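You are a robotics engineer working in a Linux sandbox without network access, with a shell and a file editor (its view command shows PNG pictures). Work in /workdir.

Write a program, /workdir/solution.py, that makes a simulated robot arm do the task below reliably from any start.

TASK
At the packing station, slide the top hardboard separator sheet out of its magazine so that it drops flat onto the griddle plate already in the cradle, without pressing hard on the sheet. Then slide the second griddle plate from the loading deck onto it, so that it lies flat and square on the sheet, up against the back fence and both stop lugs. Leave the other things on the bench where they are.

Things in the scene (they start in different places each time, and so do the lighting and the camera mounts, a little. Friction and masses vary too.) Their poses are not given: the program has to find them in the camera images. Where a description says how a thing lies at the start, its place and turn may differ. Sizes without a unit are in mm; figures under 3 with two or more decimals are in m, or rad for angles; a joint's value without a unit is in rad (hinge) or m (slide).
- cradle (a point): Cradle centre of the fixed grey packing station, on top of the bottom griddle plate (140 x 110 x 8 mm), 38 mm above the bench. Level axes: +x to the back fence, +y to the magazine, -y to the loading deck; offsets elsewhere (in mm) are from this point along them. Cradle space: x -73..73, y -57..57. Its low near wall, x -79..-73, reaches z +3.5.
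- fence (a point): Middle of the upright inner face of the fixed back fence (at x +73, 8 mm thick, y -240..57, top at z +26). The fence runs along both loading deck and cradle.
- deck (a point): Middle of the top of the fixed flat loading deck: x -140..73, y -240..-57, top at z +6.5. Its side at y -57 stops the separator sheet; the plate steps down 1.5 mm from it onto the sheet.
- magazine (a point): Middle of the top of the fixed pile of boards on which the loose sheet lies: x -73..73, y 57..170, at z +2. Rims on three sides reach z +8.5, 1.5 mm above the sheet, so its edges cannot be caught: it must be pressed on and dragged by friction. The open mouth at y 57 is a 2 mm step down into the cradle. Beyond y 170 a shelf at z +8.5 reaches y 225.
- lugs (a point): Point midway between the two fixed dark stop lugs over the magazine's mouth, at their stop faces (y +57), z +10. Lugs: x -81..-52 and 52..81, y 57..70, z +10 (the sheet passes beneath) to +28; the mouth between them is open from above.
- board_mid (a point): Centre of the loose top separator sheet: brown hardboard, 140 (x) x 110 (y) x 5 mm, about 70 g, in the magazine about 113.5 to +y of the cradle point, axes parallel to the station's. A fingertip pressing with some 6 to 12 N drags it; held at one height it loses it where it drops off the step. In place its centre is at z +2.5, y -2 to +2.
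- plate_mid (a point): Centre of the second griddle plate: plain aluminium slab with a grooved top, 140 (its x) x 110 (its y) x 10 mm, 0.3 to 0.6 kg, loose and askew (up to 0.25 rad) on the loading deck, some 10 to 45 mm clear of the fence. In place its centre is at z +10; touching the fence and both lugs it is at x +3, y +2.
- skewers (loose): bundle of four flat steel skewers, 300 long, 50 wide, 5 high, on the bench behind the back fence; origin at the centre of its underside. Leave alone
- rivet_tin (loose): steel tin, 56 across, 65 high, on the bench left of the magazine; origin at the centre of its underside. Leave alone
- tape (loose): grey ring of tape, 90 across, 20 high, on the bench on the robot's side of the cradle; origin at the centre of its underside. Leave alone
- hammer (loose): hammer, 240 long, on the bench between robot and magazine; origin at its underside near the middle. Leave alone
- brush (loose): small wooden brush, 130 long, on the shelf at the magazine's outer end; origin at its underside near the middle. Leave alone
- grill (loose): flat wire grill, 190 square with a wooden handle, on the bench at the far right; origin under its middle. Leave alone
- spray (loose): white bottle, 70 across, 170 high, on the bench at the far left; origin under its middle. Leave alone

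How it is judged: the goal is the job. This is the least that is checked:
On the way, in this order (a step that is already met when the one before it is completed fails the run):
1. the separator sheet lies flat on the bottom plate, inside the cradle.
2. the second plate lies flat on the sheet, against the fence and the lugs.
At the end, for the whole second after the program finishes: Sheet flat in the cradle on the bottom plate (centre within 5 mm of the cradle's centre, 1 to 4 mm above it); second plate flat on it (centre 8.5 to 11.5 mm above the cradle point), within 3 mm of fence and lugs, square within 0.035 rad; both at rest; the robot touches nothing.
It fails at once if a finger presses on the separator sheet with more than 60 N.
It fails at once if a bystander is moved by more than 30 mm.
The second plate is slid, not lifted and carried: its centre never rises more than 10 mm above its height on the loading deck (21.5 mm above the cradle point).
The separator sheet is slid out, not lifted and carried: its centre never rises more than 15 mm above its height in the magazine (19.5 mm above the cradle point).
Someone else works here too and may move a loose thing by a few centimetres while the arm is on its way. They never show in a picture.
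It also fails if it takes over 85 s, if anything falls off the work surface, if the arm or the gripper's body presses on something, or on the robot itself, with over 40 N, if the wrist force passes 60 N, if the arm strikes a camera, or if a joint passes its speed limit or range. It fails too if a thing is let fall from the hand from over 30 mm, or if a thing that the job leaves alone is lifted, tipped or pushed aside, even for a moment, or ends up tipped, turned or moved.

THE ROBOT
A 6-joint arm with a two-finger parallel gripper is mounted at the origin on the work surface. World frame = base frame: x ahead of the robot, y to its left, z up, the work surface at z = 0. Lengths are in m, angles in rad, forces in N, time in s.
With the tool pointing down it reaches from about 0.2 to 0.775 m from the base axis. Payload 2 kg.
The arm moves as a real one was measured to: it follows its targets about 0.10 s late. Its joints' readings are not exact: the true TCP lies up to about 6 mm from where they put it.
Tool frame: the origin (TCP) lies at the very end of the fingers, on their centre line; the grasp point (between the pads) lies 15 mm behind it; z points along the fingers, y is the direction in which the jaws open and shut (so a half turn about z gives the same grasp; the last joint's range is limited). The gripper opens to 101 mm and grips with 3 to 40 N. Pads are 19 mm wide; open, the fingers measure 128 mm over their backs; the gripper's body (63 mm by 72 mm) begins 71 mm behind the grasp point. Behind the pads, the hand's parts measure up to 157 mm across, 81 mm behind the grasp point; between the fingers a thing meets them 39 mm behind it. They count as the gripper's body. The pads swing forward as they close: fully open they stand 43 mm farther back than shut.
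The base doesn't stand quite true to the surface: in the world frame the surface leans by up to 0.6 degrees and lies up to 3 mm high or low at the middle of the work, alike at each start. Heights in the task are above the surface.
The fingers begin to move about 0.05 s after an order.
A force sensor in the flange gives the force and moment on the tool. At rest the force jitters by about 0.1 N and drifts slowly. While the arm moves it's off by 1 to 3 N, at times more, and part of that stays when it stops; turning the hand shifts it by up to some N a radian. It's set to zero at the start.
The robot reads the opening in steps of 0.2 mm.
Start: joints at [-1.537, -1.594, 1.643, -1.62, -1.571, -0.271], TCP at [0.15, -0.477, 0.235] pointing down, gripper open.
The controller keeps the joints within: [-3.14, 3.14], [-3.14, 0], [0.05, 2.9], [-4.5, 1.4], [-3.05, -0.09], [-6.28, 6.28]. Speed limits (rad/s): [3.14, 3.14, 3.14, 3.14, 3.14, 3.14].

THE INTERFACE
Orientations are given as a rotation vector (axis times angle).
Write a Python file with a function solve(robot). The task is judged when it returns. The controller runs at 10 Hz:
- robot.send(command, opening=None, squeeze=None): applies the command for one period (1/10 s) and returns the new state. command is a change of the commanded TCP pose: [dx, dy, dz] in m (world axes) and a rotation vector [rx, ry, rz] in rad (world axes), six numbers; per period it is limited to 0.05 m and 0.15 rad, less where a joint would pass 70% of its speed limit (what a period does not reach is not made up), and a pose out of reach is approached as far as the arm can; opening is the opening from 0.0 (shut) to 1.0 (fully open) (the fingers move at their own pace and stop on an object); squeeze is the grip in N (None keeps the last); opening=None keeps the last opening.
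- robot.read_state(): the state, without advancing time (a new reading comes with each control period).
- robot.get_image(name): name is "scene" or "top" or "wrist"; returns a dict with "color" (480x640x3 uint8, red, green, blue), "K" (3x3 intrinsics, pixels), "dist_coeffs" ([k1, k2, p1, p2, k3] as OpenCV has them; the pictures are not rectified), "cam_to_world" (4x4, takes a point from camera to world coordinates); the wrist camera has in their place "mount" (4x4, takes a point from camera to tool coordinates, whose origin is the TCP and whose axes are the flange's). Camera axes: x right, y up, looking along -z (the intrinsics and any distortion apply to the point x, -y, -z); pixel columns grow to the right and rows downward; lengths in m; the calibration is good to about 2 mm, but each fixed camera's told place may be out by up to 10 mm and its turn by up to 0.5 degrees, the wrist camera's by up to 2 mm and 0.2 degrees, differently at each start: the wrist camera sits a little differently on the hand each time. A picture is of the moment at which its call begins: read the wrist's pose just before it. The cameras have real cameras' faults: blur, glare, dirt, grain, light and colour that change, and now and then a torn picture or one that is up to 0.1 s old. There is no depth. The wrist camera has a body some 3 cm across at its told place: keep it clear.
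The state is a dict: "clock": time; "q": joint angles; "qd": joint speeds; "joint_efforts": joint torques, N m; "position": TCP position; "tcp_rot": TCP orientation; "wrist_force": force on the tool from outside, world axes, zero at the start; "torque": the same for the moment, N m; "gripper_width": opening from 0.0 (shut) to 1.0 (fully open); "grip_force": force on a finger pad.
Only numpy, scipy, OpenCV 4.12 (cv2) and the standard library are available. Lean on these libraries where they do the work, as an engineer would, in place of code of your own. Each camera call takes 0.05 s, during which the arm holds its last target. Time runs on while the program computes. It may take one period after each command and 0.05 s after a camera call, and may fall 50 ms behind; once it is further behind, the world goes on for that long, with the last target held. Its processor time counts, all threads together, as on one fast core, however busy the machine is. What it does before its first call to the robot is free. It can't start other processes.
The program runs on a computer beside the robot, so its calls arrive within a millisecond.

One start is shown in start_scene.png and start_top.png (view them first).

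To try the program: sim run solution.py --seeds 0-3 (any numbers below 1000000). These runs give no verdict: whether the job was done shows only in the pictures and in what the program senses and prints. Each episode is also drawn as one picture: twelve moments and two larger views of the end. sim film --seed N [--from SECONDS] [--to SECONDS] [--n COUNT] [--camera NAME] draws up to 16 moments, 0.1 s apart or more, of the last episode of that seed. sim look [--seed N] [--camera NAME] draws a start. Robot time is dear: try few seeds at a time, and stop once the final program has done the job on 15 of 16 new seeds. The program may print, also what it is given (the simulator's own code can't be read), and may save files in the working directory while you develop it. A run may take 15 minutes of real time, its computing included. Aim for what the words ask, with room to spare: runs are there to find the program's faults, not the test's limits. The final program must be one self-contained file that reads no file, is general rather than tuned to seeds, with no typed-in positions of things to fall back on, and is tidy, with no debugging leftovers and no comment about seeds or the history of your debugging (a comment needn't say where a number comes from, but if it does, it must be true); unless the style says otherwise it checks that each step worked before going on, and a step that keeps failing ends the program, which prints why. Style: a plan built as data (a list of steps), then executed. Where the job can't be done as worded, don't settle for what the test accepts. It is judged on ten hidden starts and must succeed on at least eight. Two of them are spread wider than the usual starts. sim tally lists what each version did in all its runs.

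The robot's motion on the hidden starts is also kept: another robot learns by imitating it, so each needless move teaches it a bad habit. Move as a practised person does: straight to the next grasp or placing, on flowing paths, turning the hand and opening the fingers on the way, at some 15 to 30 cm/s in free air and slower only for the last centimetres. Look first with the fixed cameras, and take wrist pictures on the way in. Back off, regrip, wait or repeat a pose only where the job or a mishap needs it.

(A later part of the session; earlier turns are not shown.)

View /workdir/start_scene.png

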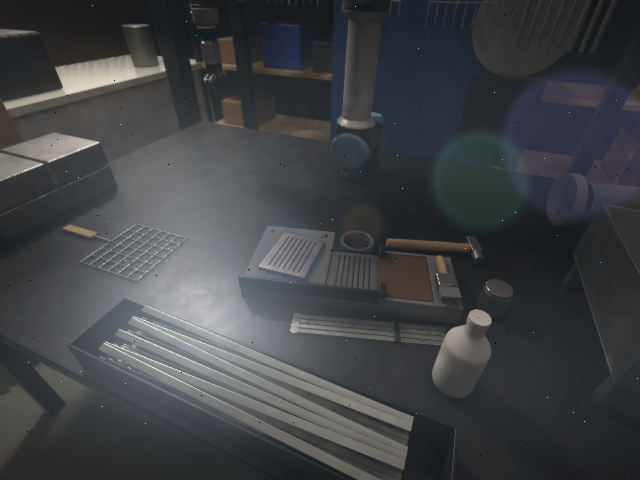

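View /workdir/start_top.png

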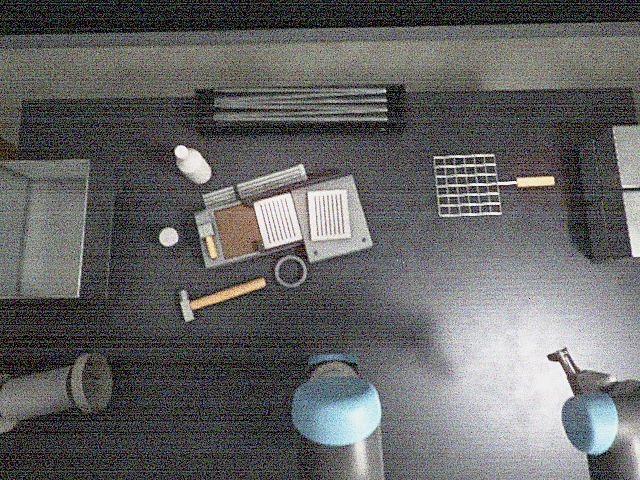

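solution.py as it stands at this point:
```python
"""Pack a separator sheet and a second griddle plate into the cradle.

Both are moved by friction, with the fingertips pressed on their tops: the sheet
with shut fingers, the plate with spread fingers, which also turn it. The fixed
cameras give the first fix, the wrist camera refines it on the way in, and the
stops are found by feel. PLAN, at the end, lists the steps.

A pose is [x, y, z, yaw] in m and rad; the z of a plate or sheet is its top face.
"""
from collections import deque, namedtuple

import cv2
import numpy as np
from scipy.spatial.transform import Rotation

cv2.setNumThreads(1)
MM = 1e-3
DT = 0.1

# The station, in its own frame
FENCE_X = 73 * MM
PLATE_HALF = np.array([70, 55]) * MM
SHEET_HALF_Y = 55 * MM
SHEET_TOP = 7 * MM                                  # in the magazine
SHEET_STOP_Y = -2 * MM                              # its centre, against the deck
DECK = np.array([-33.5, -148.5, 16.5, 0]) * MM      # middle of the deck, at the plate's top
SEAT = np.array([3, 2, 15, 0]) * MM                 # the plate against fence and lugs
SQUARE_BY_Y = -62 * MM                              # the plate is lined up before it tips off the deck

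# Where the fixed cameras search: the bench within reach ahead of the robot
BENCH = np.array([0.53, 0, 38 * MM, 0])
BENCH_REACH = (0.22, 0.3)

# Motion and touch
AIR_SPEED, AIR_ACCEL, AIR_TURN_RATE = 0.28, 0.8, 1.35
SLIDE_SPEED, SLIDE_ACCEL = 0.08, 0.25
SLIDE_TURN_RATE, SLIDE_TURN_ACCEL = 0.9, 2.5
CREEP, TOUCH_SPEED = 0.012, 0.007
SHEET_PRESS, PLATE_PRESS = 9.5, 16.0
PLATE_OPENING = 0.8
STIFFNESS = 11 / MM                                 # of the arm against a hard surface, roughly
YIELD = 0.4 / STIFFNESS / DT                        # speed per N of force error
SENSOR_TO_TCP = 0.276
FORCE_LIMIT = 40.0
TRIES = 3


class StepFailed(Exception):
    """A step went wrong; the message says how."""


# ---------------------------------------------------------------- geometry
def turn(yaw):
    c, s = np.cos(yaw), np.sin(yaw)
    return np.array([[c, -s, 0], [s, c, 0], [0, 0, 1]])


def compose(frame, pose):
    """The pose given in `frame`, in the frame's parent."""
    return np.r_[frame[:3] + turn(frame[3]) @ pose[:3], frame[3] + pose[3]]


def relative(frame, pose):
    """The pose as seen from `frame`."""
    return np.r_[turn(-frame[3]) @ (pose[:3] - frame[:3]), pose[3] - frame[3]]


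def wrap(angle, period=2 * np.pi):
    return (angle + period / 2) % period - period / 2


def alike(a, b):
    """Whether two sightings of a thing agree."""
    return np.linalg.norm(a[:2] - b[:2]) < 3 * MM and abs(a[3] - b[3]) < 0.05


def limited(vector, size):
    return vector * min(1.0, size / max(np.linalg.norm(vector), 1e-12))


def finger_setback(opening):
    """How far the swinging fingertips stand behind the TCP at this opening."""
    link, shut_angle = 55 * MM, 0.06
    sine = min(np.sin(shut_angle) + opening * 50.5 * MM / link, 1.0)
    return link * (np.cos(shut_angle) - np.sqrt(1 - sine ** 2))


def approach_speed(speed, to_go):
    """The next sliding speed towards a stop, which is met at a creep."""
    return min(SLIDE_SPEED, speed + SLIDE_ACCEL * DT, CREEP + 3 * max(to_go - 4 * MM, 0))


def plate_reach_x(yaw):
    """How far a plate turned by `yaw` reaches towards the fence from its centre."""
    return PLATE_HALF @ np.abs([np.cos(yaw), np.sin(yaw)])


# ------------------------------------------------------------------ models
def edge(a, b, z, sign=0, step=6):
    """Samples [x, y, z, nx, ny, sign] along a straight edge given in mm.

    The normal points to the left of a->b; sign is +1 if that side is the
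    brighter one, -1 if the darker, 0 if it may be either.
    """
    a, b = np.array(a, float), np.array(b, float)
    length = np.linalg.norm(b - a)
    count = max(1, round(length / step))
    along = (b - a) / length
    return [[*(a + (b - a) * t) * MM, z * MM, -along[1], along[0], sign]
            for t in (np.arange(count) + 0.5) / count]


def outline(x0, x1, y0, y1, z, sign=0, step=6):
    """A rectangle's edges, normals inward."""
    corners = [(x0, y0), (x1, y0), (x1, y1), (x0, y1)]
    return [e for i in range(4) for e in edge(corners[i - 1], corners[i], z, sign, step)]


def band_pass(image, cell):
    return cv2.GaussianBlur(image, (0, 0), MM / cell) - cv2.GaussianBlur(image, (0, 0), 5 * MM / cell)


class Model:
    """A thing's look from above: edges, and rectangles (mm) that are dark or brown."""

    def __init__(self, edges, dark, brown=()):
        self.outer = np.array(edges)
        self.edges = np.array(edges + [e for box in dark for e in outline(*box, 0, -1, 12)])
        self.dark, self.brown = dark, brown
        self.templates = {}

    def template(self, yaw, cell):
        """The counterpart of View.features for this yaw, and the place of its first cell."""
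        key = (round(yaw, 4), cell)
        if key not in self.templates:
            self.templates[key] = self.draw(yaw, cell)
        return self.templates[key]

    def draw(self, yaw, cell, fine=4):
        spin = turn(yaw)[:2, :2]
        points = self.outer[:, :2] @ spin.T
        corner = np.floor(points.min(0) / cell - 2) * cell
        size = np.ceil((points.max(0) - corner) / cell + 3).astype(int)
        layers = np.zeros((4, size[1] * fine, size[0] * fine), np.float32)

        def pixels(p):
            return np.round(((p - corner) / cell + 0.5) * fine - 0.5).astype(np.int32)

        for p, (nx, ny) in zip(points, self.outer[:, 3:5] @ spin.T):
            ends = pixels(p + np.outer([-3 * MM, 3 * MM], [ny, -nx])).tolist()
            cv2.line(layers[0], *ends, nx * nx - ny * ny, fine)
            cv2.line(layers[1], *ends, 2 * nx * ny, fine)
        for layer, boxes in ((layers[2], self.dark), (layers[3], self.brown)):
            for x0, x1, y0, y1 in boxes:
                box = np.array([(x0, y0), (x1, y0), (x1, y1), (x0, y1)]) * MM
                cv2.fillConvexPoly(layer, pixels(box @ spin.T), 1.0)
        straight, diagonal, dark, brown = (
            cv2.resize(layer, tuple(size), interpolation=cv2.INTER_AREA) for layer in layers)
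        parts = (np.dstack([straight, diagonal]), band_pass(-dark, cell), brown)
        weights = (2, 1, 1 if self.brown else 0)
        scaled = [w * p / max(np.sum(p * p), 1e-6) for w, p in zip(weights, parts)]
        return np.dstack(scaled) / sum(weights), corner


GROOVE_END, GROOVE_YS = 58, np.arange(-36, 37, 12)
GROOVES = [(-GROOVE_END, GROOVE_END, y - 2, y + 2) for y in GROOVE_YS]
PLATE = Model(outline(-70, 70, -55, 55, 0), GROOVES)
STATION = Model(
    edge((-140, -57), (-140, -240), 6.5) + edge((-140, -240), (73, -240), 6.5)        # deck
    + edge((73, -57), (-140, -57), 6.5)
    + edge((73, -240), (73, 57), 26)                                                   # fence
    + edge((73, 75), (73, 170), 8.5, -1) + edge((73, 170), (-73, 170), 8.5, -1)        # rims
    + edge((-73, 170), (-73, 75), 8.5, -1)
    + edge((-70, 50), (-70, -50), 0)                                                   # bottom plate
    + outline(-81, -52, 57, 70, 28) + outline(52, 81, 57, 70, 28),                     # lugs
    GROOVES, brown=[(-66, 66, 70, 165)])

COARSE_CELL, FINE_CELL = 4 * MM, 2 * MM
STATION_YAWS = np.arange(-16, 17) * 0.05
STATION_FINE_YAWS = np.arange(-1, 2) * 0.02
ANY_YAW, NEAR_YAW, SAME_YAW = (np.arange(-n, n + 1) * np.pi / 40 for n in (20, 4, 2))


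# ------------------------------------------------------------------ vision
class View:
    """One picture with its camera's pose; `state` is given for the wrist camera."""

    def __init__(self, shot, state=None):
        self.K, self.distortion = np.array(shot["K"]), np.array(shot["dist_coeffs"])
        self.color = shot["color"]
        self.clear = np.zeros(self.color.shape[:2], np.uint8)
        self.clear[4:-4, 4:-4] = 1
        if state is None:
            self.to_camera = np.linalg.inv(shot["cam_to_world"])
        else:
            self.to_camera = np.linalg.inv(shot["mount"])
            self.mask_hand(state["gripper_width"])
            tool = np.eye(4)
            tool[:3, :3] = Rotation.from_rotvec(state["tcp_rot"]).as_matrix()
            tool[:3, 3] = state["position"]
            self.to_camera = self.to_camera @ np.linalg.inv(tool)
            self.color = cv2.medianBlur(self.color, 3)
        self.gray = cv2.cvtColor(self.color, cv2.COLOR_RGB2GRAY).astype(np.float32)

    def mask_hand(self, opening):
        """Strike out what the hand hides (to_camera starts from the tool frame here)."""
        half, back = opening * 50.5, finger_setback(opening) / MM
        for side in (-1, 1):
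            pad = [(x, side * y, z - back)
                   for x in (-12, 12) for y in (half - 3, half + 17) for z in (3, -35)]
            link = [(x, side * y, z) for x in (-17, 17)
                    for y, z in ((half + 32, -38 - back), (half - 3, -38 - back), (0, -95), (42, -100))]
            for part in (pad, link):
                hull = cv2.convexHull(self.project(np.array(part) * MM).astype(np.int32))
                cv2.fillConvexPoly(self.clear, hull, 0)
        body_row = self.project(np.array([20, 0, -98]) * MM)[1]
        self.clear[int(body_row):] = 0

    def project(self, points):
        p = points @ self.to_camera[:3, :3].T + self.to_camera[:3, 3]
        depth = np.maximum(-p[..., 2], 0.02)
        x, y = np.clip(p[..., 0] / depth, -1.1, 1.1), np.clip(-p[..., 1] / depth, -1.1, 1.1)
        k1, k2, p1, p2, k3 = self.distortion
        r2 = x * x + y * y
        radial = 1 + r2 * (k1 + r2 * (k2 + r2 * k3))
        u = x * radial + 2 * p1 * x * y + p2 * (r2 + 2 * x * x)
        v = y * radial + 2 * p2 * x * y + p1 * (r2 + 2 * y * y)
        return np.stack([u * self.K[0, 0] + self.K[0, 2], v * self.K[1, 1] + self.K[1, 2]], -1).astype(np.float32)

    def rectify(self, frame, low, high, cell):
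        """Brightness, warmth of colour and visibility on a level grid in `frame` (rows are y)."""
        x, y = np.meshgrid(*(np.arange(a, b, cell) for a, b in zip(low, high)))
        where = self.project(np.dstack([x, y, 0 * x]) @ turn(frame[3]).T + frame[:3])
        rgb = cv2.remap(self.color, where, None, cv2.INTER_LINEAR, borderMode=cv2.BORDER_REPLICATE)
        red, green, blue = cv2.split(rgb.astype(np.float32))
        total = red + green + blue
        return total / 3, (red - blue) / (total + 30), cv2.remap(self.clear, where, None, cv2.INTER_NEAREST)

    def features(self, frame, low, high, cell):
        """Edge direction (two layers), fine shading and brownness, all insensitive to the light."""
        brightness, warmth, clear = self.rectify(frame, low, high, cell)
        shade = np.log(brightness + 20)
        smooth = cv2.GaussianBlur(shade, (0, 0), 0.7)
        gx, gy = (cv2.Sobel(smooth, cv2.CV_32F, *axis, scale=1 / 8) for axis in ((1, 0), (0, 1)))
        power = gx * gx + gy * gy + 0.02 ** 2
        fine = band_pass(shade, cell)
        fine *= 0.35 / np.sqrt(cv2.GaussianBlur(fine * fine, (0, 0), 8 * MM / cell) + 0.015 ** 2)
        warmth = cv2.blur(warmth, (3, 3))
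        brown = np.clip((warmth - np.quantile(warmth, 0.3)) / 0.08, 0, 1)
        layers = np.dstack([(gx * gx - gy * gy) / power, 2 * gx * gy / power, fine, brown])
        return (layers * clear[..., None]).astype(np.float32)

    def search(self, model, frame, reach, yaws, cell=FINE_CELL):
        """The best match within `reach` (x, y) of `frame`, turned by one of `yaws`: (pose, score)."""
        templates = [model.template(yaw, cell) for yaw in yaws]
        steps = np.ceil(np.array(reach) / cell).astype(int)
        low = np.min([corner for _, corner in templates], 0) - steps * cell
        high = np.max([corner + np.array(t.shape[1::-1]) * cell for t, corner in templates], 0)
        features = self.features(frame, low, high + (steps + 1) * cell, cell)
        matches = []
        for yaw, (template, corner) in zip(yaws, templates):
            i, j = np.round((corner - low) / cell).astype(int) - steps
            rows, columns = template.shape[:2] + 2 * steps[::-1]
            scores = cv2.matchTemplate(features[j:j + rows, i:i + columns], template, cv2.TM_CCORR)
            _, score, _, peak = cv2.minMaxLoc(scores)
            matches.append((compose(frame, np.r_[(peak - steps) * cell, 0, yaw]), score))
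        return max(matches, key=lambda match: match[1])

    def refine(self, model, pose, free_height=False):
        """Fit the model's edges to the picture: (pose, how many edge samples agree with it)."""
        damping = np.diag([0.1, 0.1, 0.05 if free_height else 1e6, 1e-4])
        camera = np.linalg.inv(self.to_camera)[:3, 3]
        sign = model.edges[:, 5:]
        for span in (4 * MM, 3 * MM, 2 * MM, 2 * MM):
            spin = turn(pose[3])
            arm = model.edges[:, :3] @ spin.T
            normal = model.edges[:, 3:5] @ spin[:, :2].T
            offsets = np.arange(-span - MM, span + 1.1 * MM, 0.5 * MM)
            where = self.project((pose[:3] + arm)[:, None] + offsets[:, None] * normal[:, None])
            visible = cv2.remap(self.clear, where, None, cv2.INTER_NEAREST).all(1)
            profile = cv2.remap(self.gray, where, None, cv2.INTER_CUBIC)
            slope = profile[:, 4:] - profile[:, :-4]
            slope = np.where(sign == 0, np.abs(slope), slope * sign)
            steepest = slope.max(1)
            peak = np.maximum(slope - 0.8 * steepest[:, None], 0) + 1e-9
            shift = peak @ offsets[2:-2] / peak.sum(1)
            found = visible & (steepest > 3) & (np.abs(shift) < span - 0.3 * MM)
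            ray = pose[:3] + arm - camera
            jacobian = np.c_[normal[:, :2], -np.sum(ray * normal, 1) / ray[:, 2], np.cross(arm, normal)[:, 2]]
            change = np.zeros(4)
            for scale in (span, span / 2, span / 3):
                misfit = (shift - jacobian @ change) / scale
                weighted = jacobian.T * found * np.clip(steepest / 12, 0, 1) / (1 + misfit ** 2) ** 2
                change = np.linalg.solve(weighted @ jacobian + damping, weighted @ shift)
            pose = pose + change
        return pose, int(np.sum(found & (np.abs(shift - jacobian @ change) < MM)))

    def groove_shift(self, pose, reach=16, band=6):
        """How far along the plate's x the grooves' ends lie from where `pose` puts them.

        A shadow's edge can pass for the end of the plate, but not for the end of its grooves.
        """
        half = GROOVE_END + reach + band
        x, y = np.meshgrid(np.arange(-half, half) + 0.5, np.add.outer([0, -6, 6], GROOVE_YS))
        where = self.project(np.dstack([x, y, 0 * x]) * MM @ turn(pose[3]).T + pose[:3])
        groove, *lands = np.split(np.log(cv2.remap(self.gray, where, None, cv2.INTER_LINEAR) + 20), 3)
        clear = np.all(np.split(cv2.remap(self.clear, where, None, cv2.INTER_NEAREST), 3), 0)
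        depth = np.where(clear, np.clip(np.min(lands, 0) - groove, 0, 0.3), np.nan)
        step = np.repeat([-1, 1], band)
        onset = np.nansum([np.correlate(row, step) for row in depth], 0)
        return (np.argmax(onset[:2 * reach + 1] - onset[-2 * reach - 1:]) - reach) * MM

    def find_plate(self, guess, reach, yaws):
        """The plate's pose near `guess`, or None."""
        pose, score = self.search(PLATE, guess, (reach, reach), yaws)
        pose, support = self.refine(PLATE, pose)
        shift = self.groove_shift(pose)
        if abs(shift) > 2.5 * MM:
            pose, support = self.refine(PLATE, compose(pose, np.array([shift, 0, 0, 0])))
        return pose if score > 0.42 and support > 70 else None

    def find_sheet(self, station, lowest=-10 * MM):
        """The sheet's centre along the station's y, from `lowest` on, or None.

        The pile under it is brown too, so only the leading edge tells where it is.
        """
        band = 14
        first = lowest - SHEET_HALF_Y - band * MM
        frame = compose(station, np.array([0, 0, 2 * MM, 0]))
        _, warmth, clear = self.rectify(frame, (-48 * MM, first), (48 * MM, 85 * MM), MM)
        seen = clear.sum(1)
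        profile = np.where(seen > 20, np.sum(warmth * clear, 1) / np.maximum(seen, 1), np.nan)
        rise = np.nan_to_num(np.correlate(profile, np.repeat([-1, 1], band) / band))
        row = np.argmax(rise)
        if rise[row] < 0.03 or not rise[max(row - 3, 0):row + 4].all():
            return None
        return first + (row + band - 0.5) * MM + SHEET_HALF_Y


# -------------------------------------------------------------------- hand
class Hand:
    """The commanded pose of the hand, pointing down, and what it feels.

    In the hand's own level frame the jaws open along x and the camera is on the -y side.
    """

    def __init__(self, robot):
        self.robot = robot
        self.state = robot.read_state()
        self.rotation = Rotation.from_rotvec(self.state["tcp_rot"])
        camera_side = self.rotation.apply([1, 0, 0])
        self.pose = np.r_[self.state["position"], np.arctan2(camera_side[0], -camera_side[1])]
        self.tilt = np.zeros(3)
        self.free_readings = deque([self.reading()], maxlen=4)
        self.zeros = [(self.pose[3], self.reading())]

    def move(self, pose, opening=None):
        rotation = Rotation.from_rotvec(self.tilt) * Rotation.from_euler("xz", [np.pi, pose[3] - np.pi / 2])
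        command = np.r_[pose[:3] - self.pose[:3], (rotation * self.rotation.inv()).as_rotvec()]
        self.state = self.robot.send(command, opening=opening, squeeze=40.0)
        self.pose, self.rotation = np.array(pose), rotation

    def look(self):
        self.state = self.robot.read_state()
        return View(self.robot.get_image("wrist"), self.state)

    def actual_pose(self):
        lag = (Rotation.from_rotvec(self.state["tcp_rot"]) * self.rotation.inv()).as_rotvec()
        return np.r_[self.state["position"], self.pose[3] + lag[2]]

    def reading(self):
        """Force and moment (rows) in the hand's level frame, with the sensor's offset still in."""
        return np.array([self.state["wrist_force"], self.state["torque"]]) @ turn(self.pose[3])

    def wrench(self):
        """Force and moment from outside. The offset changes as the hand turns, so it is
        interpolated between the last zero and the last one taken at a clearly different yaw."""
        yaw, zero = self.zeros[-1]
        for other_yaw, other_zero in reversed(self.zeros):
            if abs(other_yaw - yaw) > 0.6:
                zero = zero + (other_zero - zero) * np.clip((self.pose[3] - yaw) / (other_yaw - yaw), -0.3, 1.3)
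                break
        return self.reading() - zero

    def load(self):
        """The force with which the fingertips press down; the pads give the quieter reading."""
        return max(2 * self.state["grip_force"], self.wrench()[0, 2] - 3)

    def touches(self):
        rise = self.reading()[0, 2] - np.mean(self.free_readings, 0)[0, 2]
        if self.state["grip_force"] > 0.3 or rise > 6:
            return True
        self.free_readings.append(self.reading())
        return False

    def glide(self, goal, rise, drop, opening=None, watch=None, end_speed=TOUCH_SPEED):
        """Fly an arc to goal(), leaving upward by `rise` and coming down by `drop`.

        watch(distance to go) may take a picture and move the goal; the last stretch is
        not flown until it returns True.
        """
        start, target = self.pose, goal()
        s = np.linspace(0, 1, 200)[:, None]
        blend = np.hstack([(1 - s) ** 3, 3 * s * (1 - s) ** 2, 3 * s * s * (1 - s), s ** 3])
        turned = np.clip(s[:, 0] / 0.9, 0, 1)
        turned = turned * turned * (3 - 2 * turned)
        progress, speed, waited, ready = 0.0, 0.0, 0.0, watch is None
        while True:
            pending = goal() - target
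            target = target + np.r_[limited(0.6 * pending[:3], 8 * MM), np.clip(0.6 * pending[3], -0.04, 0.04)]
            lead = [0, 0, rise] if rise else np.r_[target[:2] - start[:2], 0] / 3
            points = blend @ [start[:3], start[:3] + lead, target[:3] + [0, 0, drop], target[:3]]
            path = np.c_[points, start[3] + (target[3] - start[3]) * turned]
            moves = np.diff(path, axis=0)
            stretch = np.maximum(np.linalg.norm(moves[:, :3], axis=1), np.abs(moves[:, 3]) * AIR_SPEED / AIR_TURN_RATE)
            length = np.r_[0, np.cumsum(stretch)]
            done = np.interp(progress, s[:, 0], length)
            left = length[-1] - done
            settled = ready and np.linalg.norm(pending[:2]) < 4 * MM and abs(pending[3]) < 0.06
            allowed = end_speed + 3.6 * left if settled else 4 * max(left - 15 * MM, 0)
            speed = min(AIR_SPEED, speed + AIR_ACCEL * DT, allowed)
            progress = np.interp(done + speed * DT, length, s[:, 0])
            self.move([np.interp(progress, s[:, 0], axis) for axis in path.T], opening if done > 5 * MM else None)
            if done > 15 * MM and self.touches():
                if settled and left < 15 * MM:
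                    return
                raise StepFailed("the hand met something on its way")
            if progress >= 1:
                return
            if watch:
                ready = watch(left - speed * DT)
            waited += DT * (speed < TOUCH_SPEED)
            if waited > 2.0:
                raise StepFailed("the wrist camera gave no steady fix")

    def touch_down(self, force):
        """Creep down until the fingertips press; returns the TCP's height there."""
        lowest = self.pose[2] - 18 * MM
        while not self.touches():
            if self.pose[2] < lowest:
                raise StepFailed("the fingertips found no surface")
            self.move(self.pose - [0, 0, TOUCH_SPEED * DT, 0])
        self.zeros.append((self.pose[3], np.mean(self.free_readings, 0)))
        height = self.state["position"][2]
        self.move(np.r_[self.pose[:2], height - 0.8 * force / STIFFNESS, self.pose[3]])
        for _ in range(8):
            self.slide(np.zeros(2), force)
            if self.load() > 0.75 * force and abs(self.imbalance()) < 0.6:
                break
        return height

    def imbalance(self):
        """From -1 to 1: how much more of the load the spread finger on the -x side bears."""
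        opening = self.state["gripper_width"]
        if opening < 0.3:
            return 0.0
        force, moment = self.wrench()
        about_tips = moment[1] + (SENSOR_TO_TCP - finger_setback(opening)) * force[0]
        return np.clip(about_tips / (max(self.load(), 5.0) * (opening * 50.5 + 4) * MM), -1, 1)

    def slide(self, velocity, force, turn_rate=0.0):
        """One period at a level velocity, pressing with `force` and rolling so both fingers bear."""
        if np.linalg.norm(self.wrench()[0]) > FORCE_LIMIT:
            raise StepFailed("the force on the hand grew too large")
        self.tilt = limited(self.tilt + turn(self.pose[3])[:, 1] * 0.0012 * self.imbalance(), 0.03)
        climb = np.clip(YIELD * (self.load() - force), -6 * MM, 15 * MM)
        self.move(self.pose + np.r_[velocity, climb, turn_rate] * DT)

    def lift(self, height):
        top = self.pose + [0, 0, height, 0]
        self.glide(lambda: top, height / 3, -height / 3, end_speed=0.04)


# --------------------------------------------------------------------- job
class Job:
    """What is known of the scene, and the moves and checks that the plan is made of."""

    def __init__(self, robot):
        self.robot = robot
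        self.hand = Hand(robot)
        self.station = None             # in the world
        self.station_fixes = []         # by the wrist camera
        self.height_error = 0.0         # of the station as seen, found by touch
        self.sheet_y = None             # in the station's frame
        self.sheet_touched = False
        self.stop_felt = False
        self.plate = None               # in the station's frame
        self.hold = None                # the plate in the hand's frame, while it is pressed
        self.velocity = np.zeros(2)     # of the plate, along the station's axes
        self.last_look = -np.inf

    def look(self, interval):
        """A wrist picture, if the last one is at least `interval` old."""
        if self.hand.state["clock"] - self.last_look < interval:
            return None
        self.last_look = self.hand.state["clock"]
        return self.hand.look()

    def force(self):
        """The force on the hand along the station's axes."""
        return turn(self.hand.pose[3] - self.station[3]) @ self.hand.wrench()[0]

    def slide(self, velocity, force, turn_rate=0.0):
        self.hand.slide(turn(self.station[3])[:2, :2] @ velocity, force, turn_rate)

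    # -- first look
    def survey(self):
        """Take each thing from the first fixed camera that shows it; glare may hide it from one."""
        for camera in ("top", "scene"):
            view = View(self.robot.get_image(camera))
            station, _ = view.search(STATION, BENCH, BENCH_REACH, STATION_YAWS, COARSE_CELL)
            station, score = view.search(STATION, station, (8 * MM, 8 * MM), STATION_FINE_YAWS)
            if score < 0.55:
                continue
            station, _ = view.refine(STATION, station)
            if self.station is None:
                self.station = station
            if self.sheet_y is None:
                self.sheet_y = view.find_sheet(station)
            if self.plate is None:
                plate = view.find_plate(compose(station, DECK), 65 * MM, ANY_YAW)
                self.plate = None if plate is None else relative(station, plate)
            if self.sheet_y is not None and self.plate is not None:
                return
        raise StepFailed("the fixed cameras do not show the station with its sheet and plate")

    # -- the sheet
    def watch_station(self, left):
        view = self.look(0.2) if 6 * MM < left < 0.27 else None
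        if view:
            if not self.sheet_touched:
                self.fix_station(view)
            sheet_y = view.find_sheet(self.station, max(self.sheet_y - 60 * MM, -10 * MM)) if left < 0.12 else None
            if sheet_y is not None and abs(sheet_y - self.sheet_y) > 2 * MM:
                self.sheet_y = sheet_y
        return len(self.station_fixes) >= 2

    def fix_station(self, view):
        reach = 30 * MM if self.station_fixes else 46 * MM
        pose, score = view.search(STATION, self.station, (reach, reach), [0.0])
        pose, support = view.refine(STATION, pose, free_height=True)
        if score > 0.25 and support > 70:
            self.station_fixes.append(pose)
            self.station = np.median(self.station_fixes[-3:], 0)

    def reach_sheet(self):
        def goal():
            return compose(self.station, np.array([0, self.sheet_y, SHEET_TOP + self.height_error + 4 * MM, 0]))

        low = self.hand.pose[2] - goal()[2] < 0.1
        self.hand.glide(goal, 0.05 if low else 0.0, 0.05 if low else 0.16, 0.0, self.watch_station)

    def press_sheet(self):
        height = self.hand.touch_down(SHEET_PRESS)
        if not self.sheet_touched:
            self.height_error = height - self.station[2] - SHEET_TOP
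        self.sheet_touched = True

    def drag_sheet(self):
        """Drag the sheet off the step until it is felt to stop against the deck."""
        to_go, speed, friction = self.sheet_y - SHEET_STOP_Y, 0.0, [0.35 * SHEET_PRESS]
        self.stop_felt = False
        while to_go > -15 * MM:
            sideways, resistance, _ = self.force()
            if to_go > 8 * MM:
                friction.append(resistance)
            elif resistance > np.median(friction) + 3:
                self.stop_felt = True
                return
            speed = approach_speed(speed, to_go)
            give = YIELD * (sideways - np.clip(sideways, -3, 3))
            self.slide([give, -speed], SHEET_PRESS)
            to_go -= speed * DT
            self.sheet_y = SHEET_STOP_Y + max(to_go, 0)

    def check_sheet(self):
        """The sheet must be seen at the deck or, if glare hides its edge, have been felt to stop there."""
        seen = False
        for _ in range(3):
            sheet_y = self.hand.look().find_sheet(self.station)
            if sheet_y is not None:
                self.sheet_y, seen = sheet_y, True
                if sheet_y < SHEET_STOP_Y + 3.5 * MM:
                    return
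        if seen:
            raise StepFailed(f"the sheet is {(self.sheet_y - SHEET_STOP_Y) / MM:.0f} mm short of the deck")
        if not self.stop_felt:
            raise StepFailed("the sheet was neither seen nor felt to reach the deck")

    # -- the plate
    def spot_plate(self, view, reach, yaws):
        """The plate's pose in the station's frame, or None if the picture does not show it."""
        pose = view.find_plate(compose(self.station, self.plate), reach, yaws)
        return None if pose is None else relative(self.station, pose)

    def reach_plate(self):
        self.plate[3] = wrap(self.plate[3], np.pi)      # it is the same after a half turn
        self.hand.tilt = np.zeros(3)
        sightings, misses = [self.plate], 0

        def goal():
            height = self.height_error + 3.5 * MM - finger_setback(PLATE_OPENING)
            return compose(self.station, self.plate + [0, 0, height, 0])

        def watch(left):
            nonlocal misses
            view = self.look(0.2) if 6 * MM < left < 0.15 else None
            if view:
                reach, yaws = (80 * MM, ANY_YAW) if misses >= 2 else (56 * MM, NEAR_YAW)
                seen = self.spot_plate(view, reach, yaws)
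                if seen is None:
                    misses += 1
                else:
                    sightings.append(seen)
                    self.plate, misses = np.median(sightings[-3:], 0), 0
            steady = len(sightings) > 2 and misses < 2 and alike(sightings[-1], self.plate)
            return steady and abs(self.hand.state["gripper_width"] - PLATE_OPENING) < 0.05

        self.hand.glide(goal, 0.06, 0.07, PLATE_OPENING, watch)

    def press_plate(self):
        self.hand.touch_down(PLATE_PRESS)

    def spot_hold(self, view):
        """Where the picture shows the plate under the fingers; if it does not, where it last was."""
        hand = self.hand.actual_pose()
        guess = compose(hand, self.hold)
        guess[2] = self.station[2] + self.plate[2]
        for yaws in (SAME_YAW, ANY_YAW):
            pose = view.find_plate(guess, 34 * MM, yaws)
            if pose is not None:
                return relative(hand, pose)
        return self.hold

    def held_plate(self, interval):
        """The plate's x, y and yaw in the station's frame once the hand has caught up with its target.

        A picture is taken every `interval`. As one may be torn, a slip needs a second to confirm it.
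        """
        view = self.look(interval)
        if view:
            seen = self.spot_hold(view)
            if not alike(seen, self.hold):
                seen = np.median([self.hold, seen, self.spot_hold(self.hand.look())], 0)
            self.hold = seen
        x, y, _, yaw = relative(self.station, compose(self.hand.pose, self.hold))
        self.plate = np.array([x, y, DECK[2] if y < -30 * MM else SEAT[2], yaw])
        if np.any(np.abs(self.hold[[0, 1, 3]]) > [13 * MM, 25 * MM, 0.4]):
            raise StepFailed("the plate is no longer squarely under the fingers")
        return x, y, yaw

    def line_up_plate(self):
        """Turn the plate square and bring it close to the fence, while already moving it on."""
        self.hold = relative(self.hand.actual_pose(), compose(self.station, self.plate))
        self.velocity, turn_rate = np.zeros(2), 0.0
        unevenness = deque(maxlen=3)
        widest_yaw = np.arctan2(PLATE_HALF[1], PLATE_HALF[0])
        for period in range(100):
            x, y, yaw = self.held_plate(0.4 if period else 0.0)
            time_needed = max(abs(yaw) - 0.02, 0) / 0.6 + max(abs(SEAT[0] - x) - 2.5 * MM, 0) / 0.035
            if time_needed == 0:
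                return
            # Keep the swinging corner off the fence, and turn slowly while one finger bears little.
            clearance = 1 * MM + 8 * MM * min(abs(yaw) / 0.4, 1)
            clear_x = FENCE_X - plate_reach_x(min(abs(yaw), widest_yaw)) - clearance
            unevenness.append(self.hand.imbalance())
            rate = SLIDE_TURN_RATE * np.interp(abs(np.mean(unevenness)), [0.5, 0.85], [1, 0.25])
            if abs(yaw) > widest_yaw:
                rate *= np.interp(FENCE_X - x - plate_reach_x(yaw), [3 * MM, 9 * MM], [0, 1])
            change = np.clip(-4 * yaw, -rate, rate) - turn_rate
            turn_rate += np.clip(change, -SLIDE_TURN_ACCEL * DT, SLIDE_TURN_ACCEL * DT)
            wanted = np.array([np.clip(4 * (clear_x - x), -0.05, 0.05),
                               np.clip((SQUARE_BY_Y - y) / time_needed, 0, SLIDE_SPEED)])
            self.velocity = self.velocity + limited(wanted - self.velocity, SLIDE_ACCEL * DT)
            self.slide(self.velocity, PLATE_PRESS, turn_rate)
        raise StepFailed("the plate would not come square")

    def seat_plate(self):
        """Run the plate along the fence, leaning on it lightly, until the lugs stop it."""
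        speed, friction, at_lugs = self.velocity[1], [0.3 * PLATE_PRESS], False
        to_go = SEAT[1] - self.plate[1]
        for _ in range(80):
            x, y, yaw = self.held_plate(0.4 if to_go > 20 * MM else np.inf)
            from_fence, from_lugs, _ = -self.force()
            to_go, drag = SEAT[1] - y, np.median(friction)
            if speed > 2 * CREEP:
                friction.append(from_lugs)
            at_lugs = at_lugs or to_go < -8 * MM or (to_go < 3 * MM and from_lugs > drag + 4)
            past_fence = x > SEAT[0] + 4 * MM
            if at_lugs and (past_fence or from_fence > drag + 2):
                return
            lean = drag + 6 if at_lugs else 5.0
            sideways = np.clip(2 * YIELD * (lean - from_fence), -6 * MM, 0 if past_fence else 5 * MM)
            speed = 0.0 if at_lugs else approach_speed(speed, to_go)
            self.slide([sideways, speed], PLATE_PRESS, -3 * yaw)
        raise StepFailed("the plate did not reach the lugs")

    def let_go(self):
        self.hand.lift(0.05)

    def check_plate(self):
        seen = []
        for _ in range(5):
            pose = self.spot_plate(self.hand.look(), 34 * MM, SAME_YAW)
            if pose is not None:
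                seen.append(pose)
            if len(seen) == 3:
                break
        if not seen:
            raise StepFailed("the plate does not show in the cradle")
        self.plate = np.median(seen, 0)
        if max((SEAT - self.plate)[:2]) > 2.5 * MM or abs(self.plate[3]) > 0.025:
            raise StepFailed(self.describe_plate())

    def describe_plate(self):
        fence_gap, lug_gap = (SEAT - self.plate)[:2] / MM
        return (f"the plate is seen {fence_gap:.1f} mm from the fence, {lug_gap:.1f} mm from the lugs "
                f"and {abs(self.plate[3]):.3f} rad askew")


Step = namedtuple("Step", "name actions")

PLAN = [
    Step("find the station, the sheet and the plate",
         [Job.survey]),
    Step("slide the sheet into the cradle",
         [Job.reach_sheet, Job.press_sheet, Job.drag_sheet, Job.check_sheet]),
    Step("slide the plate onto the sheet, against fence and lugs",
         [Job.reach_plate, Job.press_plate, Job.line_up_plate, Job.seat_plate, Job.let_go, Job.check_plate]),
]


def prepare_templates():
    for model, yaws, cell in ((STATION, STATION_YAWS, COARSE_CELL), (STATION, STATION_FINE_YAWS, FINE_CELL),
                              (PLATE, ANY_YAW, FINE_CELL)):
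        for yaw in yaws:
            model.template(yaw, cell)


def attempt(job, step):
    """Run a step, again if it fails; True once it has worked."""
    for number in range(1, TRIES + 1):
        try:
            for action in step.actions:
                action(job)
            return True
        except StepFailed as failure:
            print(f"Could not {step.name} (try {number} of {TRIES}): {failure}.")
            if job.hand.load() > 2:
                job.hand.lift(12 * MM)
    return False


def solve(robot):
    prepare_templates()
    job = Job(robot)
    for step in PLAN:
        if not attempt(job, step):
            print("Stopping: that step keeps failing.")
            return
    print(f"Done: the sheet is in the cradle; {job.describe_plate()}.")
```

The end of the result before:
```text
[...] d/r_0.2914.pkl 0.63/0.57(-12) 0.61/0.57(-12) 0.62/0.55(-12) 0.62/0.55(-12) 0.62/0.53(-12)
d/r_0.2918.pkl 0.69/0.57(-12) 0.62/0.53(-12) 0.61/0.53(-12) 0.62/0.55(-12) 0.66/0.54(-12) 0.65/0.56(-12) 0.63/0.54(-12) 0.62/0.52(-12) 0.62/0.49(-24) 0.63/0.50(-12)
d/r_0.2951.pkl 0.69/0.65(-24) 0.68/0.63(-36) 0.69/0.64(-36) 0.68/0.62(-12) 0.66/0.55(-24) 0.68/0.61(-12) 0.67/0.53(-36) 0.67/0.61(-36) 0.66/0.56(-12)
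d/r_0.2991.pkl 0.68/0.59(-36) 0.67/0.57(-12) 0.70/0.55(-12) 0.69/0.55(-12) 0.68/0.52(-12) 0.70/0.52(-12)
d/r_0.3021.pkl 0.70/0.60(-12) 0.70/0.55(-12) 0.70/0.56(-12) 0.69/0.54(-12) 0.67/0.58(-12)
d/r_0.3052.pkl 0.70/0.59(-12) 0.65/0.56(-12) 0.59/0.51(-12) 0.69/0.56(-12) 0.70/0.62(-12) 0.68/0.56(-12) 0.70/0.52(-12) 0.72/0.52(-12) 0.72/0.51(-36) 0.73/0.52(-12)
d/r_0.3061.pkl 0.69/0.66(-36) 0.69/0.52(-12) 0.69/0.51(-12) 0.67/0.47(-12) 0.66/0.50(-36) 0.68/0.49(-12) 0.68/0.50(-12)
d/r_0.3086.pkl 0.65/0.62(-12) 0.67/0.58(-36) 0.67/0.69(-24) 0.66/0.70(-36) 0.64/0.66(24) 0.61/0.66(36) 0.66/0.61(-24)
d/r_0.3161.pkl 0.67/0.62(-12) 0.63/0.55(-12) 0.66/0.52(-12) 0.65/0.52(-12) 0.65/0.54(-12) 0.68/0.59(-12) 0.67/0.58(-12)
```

```bash
cd /workdir; cp solution.py old_sol.py; python3 - <<'E'
s=open('solution.py').read()
def rep(a,b):
    global s
    assert s.count(a)==1,a
    s=s.replace(a,b)
rep('''        """The counterpart of View.features for this yaw, and the place of its first cell."""''',
    '''        """The counterpart of View.features for this yaw."""''')
rep('''        scaled = [w * p / max(np.sum(p * p), 1e-6) for w, p in zip(weights, parts)]
        return np.dstack(scaled) / sum(weights), corner
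''','''        scaled = np.dstack([w * p / max(np.sum(p * p), 1e-6) for w, p in zip(weights, parts)]) / sum(weights)
        return Template(scaled, np.sum(scaled * np.dstack(parts), 2), corner)
''')
rep('''class Model:''','''# Feature layers, each cell's share of a perfect score, and the place of the first cell
Template = namedtuple("Template", "layers share corner")


class Model:''')
rep('''all insensitive to the light."""''','''all insensitive to the
        light; and which cells are in view."""''')
rep('''.astype(np.float32)

    def search''','''.astype(np.float32), clear.astype(np.float32)

    def search''')
a=s.index("    def search(");b=s.index("    def refine(")
s=s[:a]+'''    def search(self, model, frame, reach, yaws, cell=FINE_CELL):
        """The best match within `reach` (x, y) of `frame`, turned by one of `yaws`: (pose, score).

        Matches are ranked against the share of the model in view, or else one that is off by
        a few grooves could win by having less of it behind the fingers.
        """
        templates = [model.template(yaw, cell) for yaw in yaws]
        steps = np.ceil(np.array(reach) / cell).astype(int)
        low = np.min([t.corner for t in templates], 0) - steps * cell
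        high = np.max([t.corner + np.array(t.share.shape[::-1]) * cell for t in templates], 0)
        features, clear = self.features(frame, low, high + (steps + 1) * cell, cell)
        matches = []
        for yaw, template in zip(yaws, templates):
            i, j = np.round((template.corner - low) / cell).astype(int) - steps
            rows, columns = template.share.shape + 2 * steps[::-1]
            window = np.s_[j:j + rows, i:i + columns]
            scores = cv2.matchTemplate(features[window], template.layers, cv2.TM_CCORR)
            in_view = cv2.matchTemplate(clear[window], template.share, cv2.TM_CCORR)
            _, rank, _, peak = cv2.minMaxLoc(scores / np.maximum(in_view, 0.5))
            matches.append((rank, compose(frame, np.r_[(peak - steps) * cell, 0, yaw]), scores[peak[::-1]]))
        return max(matches, key=lambda match: match[0])[1:]

'''+s[b:]
open('solution.py','w').write(s)
E
cat > t8.py <<'E'
import pickle,glob,time,collections
import old_sol as O
from solution import *
np.set_printoptions(precision=1,suppress=True,linewidth=200)
prepare_templates();O.prepare_templates();M=collections.defaultdict(list);ns=0
def rank(v,p):
    t=PLATE.template(0.,FINE_CELL);hi=t.corner+np.array(t.share.shape[::-1])*.002
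    f,c=v.features(p,t.corner-[.008,.044],hi+[.008,.044],.002)
    r=cv2.matchTemplate(f,t.layers,cv2.TM_CCORR)/np.maximum(cv2.matchTemplate(c,t.share,cv2.TM_CCORR),.5);r=r.max(1)
    return r[20:25].max()/max(r[:19].max(),r[26:].max())
for f in sorted(glob.glob('d/r_*')):
    d=pickle.load(open(f,'rb'))
    for sh in d['shots']:
        if sh['n']!='wrist':
            v=View(sh['im']);vo=O.View(sh['im']);a=v.search(STATION,BENCH,BENCH_REACH,STATION_YAWS,COARSE_CELL);b=vo.search(O.STATION,BENCH,BENCH_REACH,STATION_YAWS,COARSE_CELL)
            if np.abs(a[0]-b[0]).max()>1e-4:print('survey diff',f,a,b)
            continue
        v=View(sh['im'],sh['s']);vo=O.View(sh['im'],sh['s'])
        if sh['tag']=='reach_sheet':
            a=v.refine(STATION,v.search(STATION,sh['st'],(.046,.046),[0.])[0],True)[0];b=vo.refine(O.STATION,vo.search(O.STATION,sh['st'],(.046,.046),[0.])[0],True)[0];ns+=1
            if np.abs(a-b)[:2].max()>.001:print('station diff',f,relative(d['st'],a)*1e3,relative(d['st'],b)*1e3)
        elif 'plate' in sh['tag']:
            g=compose(sh['st'],sh['pl']);r=.056 if 'reach' in sh['tag'] else .034
            a=v.find_plate(g,r,NEAR_YAW);b=vo.find_plate(g,r,NEAR_YAW)
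            if (a is None)!=(b is None) or (a is not None and np.abs(a-b)[:2].max()>.001): print('  diff',f,sh['tag'],'prior',sh['pl']*1e3,'new',a is not None and relative(d['st'],a)*1e3,'old',b is not None and relative(d['st'],b)*1e3)
            if a is not None:M[sh['tag']].append(rank(v,a))
print(ns)
for k in M:print(k,len(M[k]),'true/alias ratio, lowest:',np.round(sorted(M[k])[:5],2).tolist())
E
python3 t8.py
```

```text
  diff d/r_0.2845.pkl reach_plate prior [ -45.8 -156.2   16.5 -111.7] new [ -46.5 -159.1   16.5 -121.1] old [ -45.2 -148.7   16.5 -124.5]
  diff d/r_0.2880.pkl line_up_plate prior [  -53.9  -142.9    16.5 -1537.4] new [  -53.1  -143.3    16.5 -1524.8] old [  -89.1  -145.     16.5 -1523.9]
  diff d/r_0.2880.pkl line_up_plate prior [  -53.9  -142.9    16.5 -1537.4] new [  -53.1  -143.3    16.5 -1524.8] old [  -89.   -145.1    16.5 -1523.6]
  diff d/r_0.2882.pkl reach_plate prior [ -36.5 -160.8   16.5 -168.9] new [ -41.6 -197.3   16.5 -163.5] old [ -36.1 -161.6   16.5 -156.6]
station diff d/r_0.2914.pkl [1.2 0.6 1.5 0.4] [  2.5   0.4   1.9 -10.5]
  diff d/r_0.3086.pkl line_up_plate prior [  -6.3 -107.5   16.5  -28.3] new [  -5.1 -107.5   16.5  -29.1] old [  -5.8 -131.3   16.5  -26.6]
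  diff d/r_0.3086.pkl line_up_plate prior [  -6.3 -107.5   16.5  -28.3] new [  -3.9 -103.7   16.5  -22.5] old [  -5.1 -139.6   16.5  -24.3]
95
reach_plate 77 true/alias ratio, lowest: [1.0499999523162842, 1.0800000429153442, 1.0800000429153442, 1.100000023841858, 1.1100000143051147]
line_up_plate 56 true/alias ratio, lowest: [1.2300000190734863, 1.25, 1.2599999904632568, 1.2699999809265137, 1.2899999618530273]
seat_plate 13 true/alias ratio, lowest: [1.3700000047683716, 1.3700000047683716, 1.4199999570846558, 1.4299999475479126, 1.440000057220459]
check_plate 51 true/alias ratio, lowest: [1.350000023841858, 1.3700000047683716, 1.3899999856948853, 1.399999976158142, 1.399999976158142]
slide_plate 42 true/alias ratio, lowest: [1.2300000190734863, 1.2799999713897705, 1.2899999618530273, 1.309999942779541, 1.309999942779541]
```

```bash
cd /workdir; sed -i 's/if 6 \* MM < left < 0.15 else/if 6 * MM < left < 0.12 else/' solution.py; sim run solution.py --seeds 403,500-507 | grep -v -e drawn -e printed
```

```text
seed 403: ran (16.98 s, 0.23 s of it while the program computed)
  peaks (forces smoothed over 0.04 s; joint_speed as a share of its limit): {'wrist_N': 18.52, 'joint_speed': 0.36}
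    Done: the sheet is in the cradle; the plate is seen 0.2 mm from the fence, 0.1 mm from the lugs and 0.004 rad askew.
seed 500: ran (15.22 s, 0.28 s of it while the program computed)
  peaks (forces smoothed over 0.04 s; joint_speed as a share of its limit): {'wrist_N': 23.89, 'joint_speed': 0.36}
    Done: the sheet is in the cradle; the plate is seen -0.2 mm from the fence, 1.3 mm from the lugs and 0.001 rad askew.
seed 501: ran (17.12 s, 0.27 s of it while the program computed)
  peaks (forces smoothed over 0.04 s; joint_speed as a share of its limit): {'wrist_N': 24.15, 'joint_speed': 0.5}
    Done: the sheet is in the cradle; the plate is seen 0.6 mm from the fence, 1.3 mm from the lugs and 0.003 rad askew.
seed 502: ran (15.37 s, 0.27 s of it while the program computed)
  peaks (forces smoothed over 0.04 s; joint_speed as a share of its limit): {'wrist_N': 24.39, 'joint_speed': 0.27}
    Done: the sheet is in the cradle; the plate is seen -0.2 mm from the fence, -0.3 mm from the lugs and 0.000 rad askew.
seed 503: ran (15.12 s, 0.22 s of it while the program computed)
  peaks (forces smoothed over 0.04 s; joint_speed as a share of its limit): {'wrist_N': 24.47, 'joint_speed': 0.26}
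    Done: the sheet is in the cradle; the plate is seen 0.2 mm from the fence, -0.2 mm from the lugs and 0.003 rad askew.
seed 504: ran (16.6 s, 0.15 s of it while the program computed)
  peaks (forces smoothed over 0.04 s; joint_speed as a share of its limit): {'wrist_N': 23.12, 'joint_speed': 0.36}
    Done: the sheet is in the cradle; the plate is seen 0.4 mm from the fence, 1.1 mm from the lugs and 0.003 rad askew.
seed 505: ran (15.34 s, 0.14 s of it while the program computed)
  peaks (forces smoothed over 0.04 s; joint_speed as a share of its limit): {'wrist_N': 23.12, 'joint_speed': 0.26}
    Done: the sheet is in the cradle; the plate is seen 0.4 mm from the fence, 0.8 mm from the lugs and 0.005 rad askew.
seed 506: ran (15.33 s, 0.28 s of it while the program computed)
  peaks (forces smoothed over 0.04 s; joint_speed as a share of its limit): {'wrist_N': 22.18, 'joint_speed': 0.32}
    Done: the sheet is in the cradle; the plate is seen -0.3 mm from the fence, 0.7 mm from the lugs and 0.007 rad askew.
seed 507: ran (15.18 s, 0.13 s of it while the program computed)
  peaks (forces smoothed over 0.04 s; joint_speed as a share of its limit): {'wrist_N': 23.6, 'joint_speed': 0.29}
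    Done: the sheet is in the cradle; the plate is seen -1.1 mm from the fence, -0.1 mm from the lugs and 0.004 rad askew.
9 run
```

```bash
cd /workdir; sim run solution.py --seeds 508-515 | grep -v -e drawn -e printed; sim tally | tail -9; awk 'length>120' solution.py; grep -n -i -E "seed|debug|pickle|open\(" solution.py; python3 - <<'E'
import cv2,glob,numpy as np
fs=sorted(glob.glob('pics/film_*_5[01][0-9].png'),key=lambda f:f[-7:])
ims=[cv2.resize(cv2.imread(f)[675:1050,50:550],None,fx=.8,fy=.8,interpolation=cv2.INTER_AREA) for f in fs];print(len(ims))
cv2.imwrite('a.png',np.vstack([np.hstack(ims[k:k+4]) for k in range(0,16,4)]))
E
```

View /workdir/a.png

```text
seed 508: ran (15.11 s, 0.21 s of it while the program computed)
  peaks (forces smoothed over 0.04 s; joint_speed as a share of its limit): {'wrist_N': 19.41, 'joint_speed': 0.31}
    Done: the sheet is in the cradle; the plate is seen 0.1 mm from the fence, 0.8 mm from the lugs and 0.001 rad askew.
seed 509: ran (15.38 s, 0.33 s of it while the program computed)
  peaks (forces smoothed over 0.04 s; joint_speed as a share of its limit): {'wrist_N': 20.72, 'joint_speed': 0.26}
    Done: the sheet is in the cradle; the plate is seen 0.5 mm from the fence, -0.3 mm from the lugs and 0.005 rad askew.
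seed 510: ran (17.51 s, 0.41 s of it while the program computed)
  peaks (forces smoothed over 0.04 s; joint_speed as a share of its limit): {'wrist_N': 23.52, 'joint_speed': 0.5}
    Done: the sheet is in the cradle; the plate is seen -0.7 mm from the fence, -0.4 mm from the lugs and 0.007 rad askew.
seed 511: ran (15.05 s, 0.35 s of it while the program computed)
  peaks (forces smoothed over 0.04 s; joint_speed as a share of its limit): {'wrist_N': 23.16, 'joint_speed': 0.24}
    Done: the sheet is in the cradle; the plate is seen 0.4 mm from the fence, 0.9 mm from the lugs and 0.008 rad askew.
seed 512: ran (17.42 s, 0.47 s of it while the program computed)
  peaks (forces smoothed over 0.04 s; joint_speed as a share of its limit): {'wrist_N': 25.03, 'joint_speed': 0.36}
    Done: the sheet is in the cradle; the plate is seen -0.9 mm from the fence, 0.4 mm from the lugs and 0.000 rad askew.
seed 513: ran (17.67 s, 0.47 s of it while the program computed)
  peaks (forces smoothed over 0.04 s; joint_speed as a share of its limit): {'wrist_N': 24.94, 'joint_speed': 0.49}
    Done: the sheet is in the cradle; the plate is seen -0.5 mm from the fence, 1.0 mm from the lugs and 0.003 rad askew.
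seed 514: ran (15.41 s, 0.16 s of it while the program computed)
  peaks (forces smoothed over 0.04 s; joint_speed as a share of its limit): {'wrist_N': 26.28, 'joint_speed': 0.27}
    Done: the sheet is in the cradle; the plate is seen 0.4 mm from the fence, 1.5 mm from the lugs and 0.004 rad askew.
seed 515: ran (14.81 s, 0.11 s of it while the program computed)
  peaks (forces smoothed over 0.04 s; joint_speed as a share of its limit): {'wrist_N': 23.87, 'joint_speed': 0.24}
    Done: the sheet is in the cradle; the plate is seen 0.7 mm from the fence, 1.0 mm from the lugs and 0.005 rad askew.
8 run
version 11, solution.py: 16 runs, on seeds 100-115; peak wrist force 26 N, highest fall 0 mm, largest shift of a thing to be left alone 0 mm
version 12, dev.py: 1 runs, on seeds 112; peak wrist force 24 N, highest fall 0 mm, largest shift of a thing to be left alone 0 mm
version 13, solution.py: 9 runs, on seeds 112,200-207; peak wrist force 27 N, highest fall 0 mm, largest shift of a thing to be left alone 0 mm
version 14, dev.py: 2 runs, on seeds 200,202; peak wrist force 28 N, highest fall 0 mm, largest shift of a thing to be left alone 0 mm
version 15, solution.py: 8 runs, on seeds 112,200,202,300-304; peak wrist force 26 N, highest fall 0 mm, largest shift of a thing to be left alone 0 mm
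version 16, dev.py: 1 runs, on seeds 303; peak wrist force 25 N, highest fall 0 mm, largest shift of a thing to be left alone 0 mm
version 17, solution.py: 16 runs, on seeds 400-415; peak wrist force 25 N, highest fall 0 mm, largest shift of a thing to be left alone 0 mm
version 18, dev.py: 1 runs, on seeds 403; peak wrist force 24 N, highest fall 0 mm, largest shift of a thing to be left alone 0 mm
version 19, solution.py as it stands: 17 runs, on seeds 403,500-515; peak wrist force 26 N, highest fall 0 mm, largest shift of a thing to be left alone 0 mm
16
```

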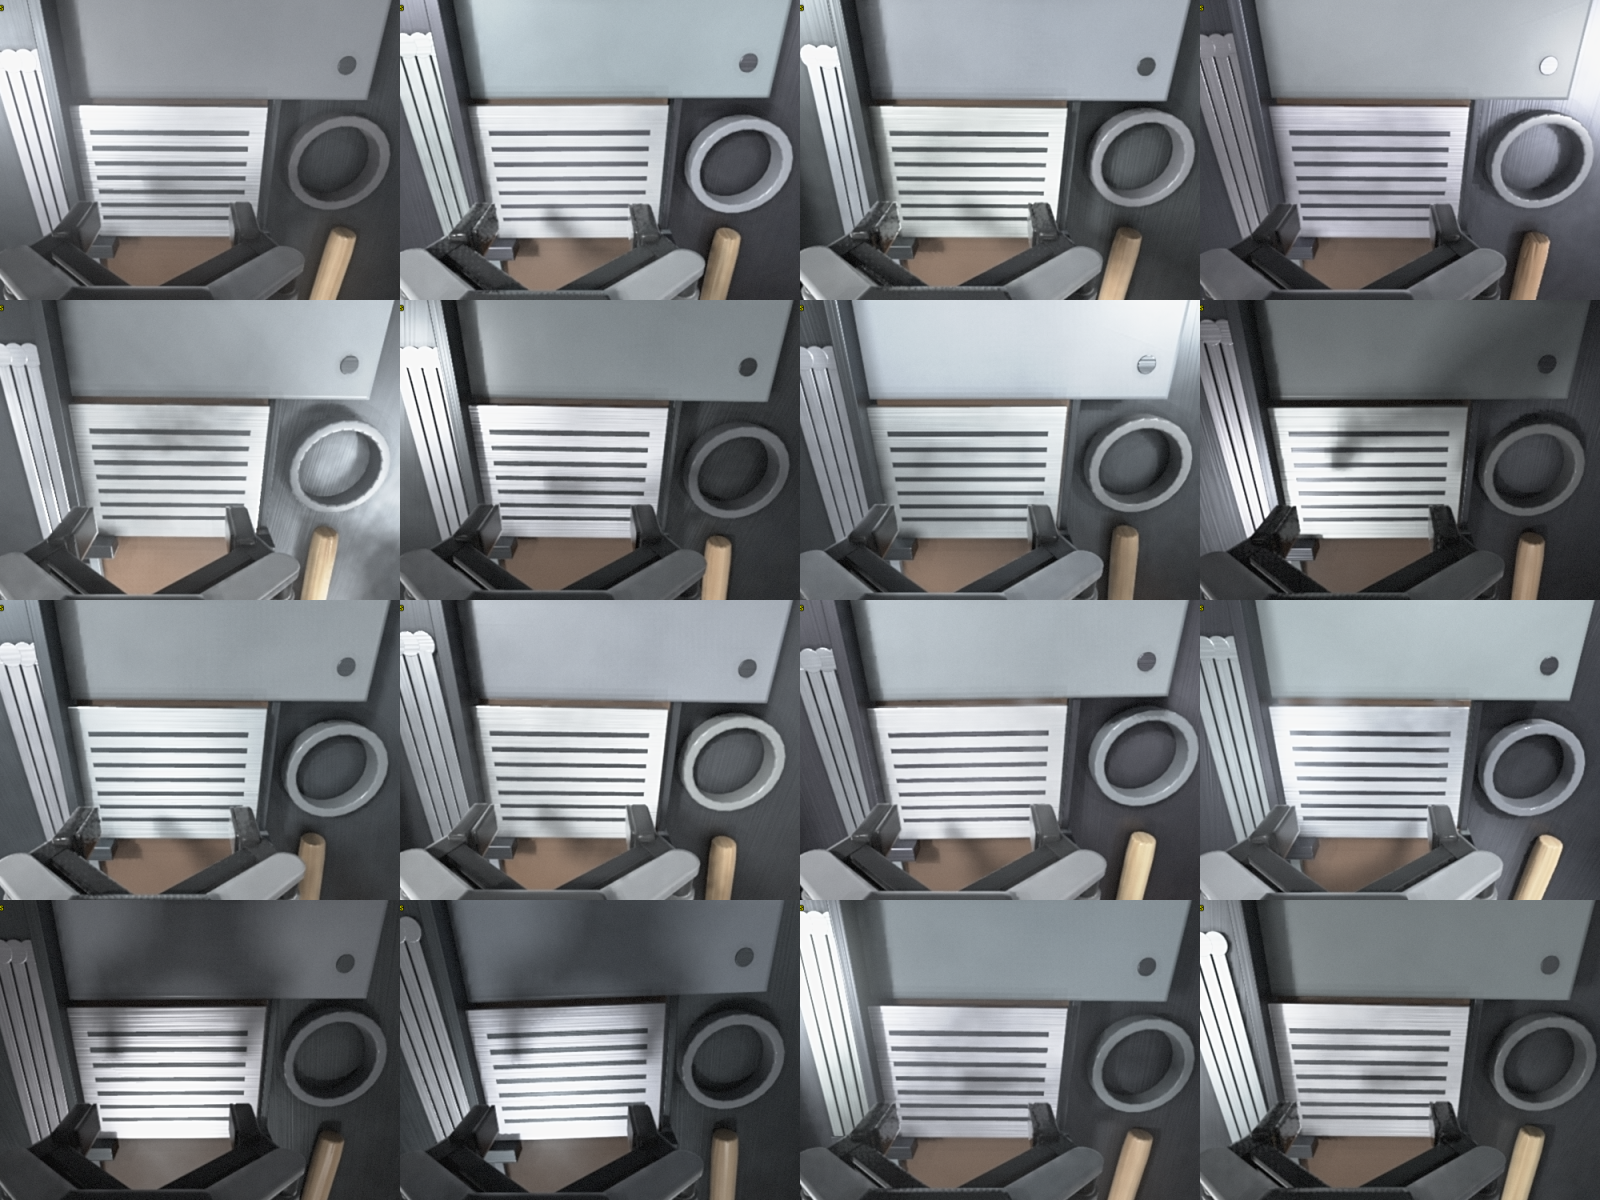

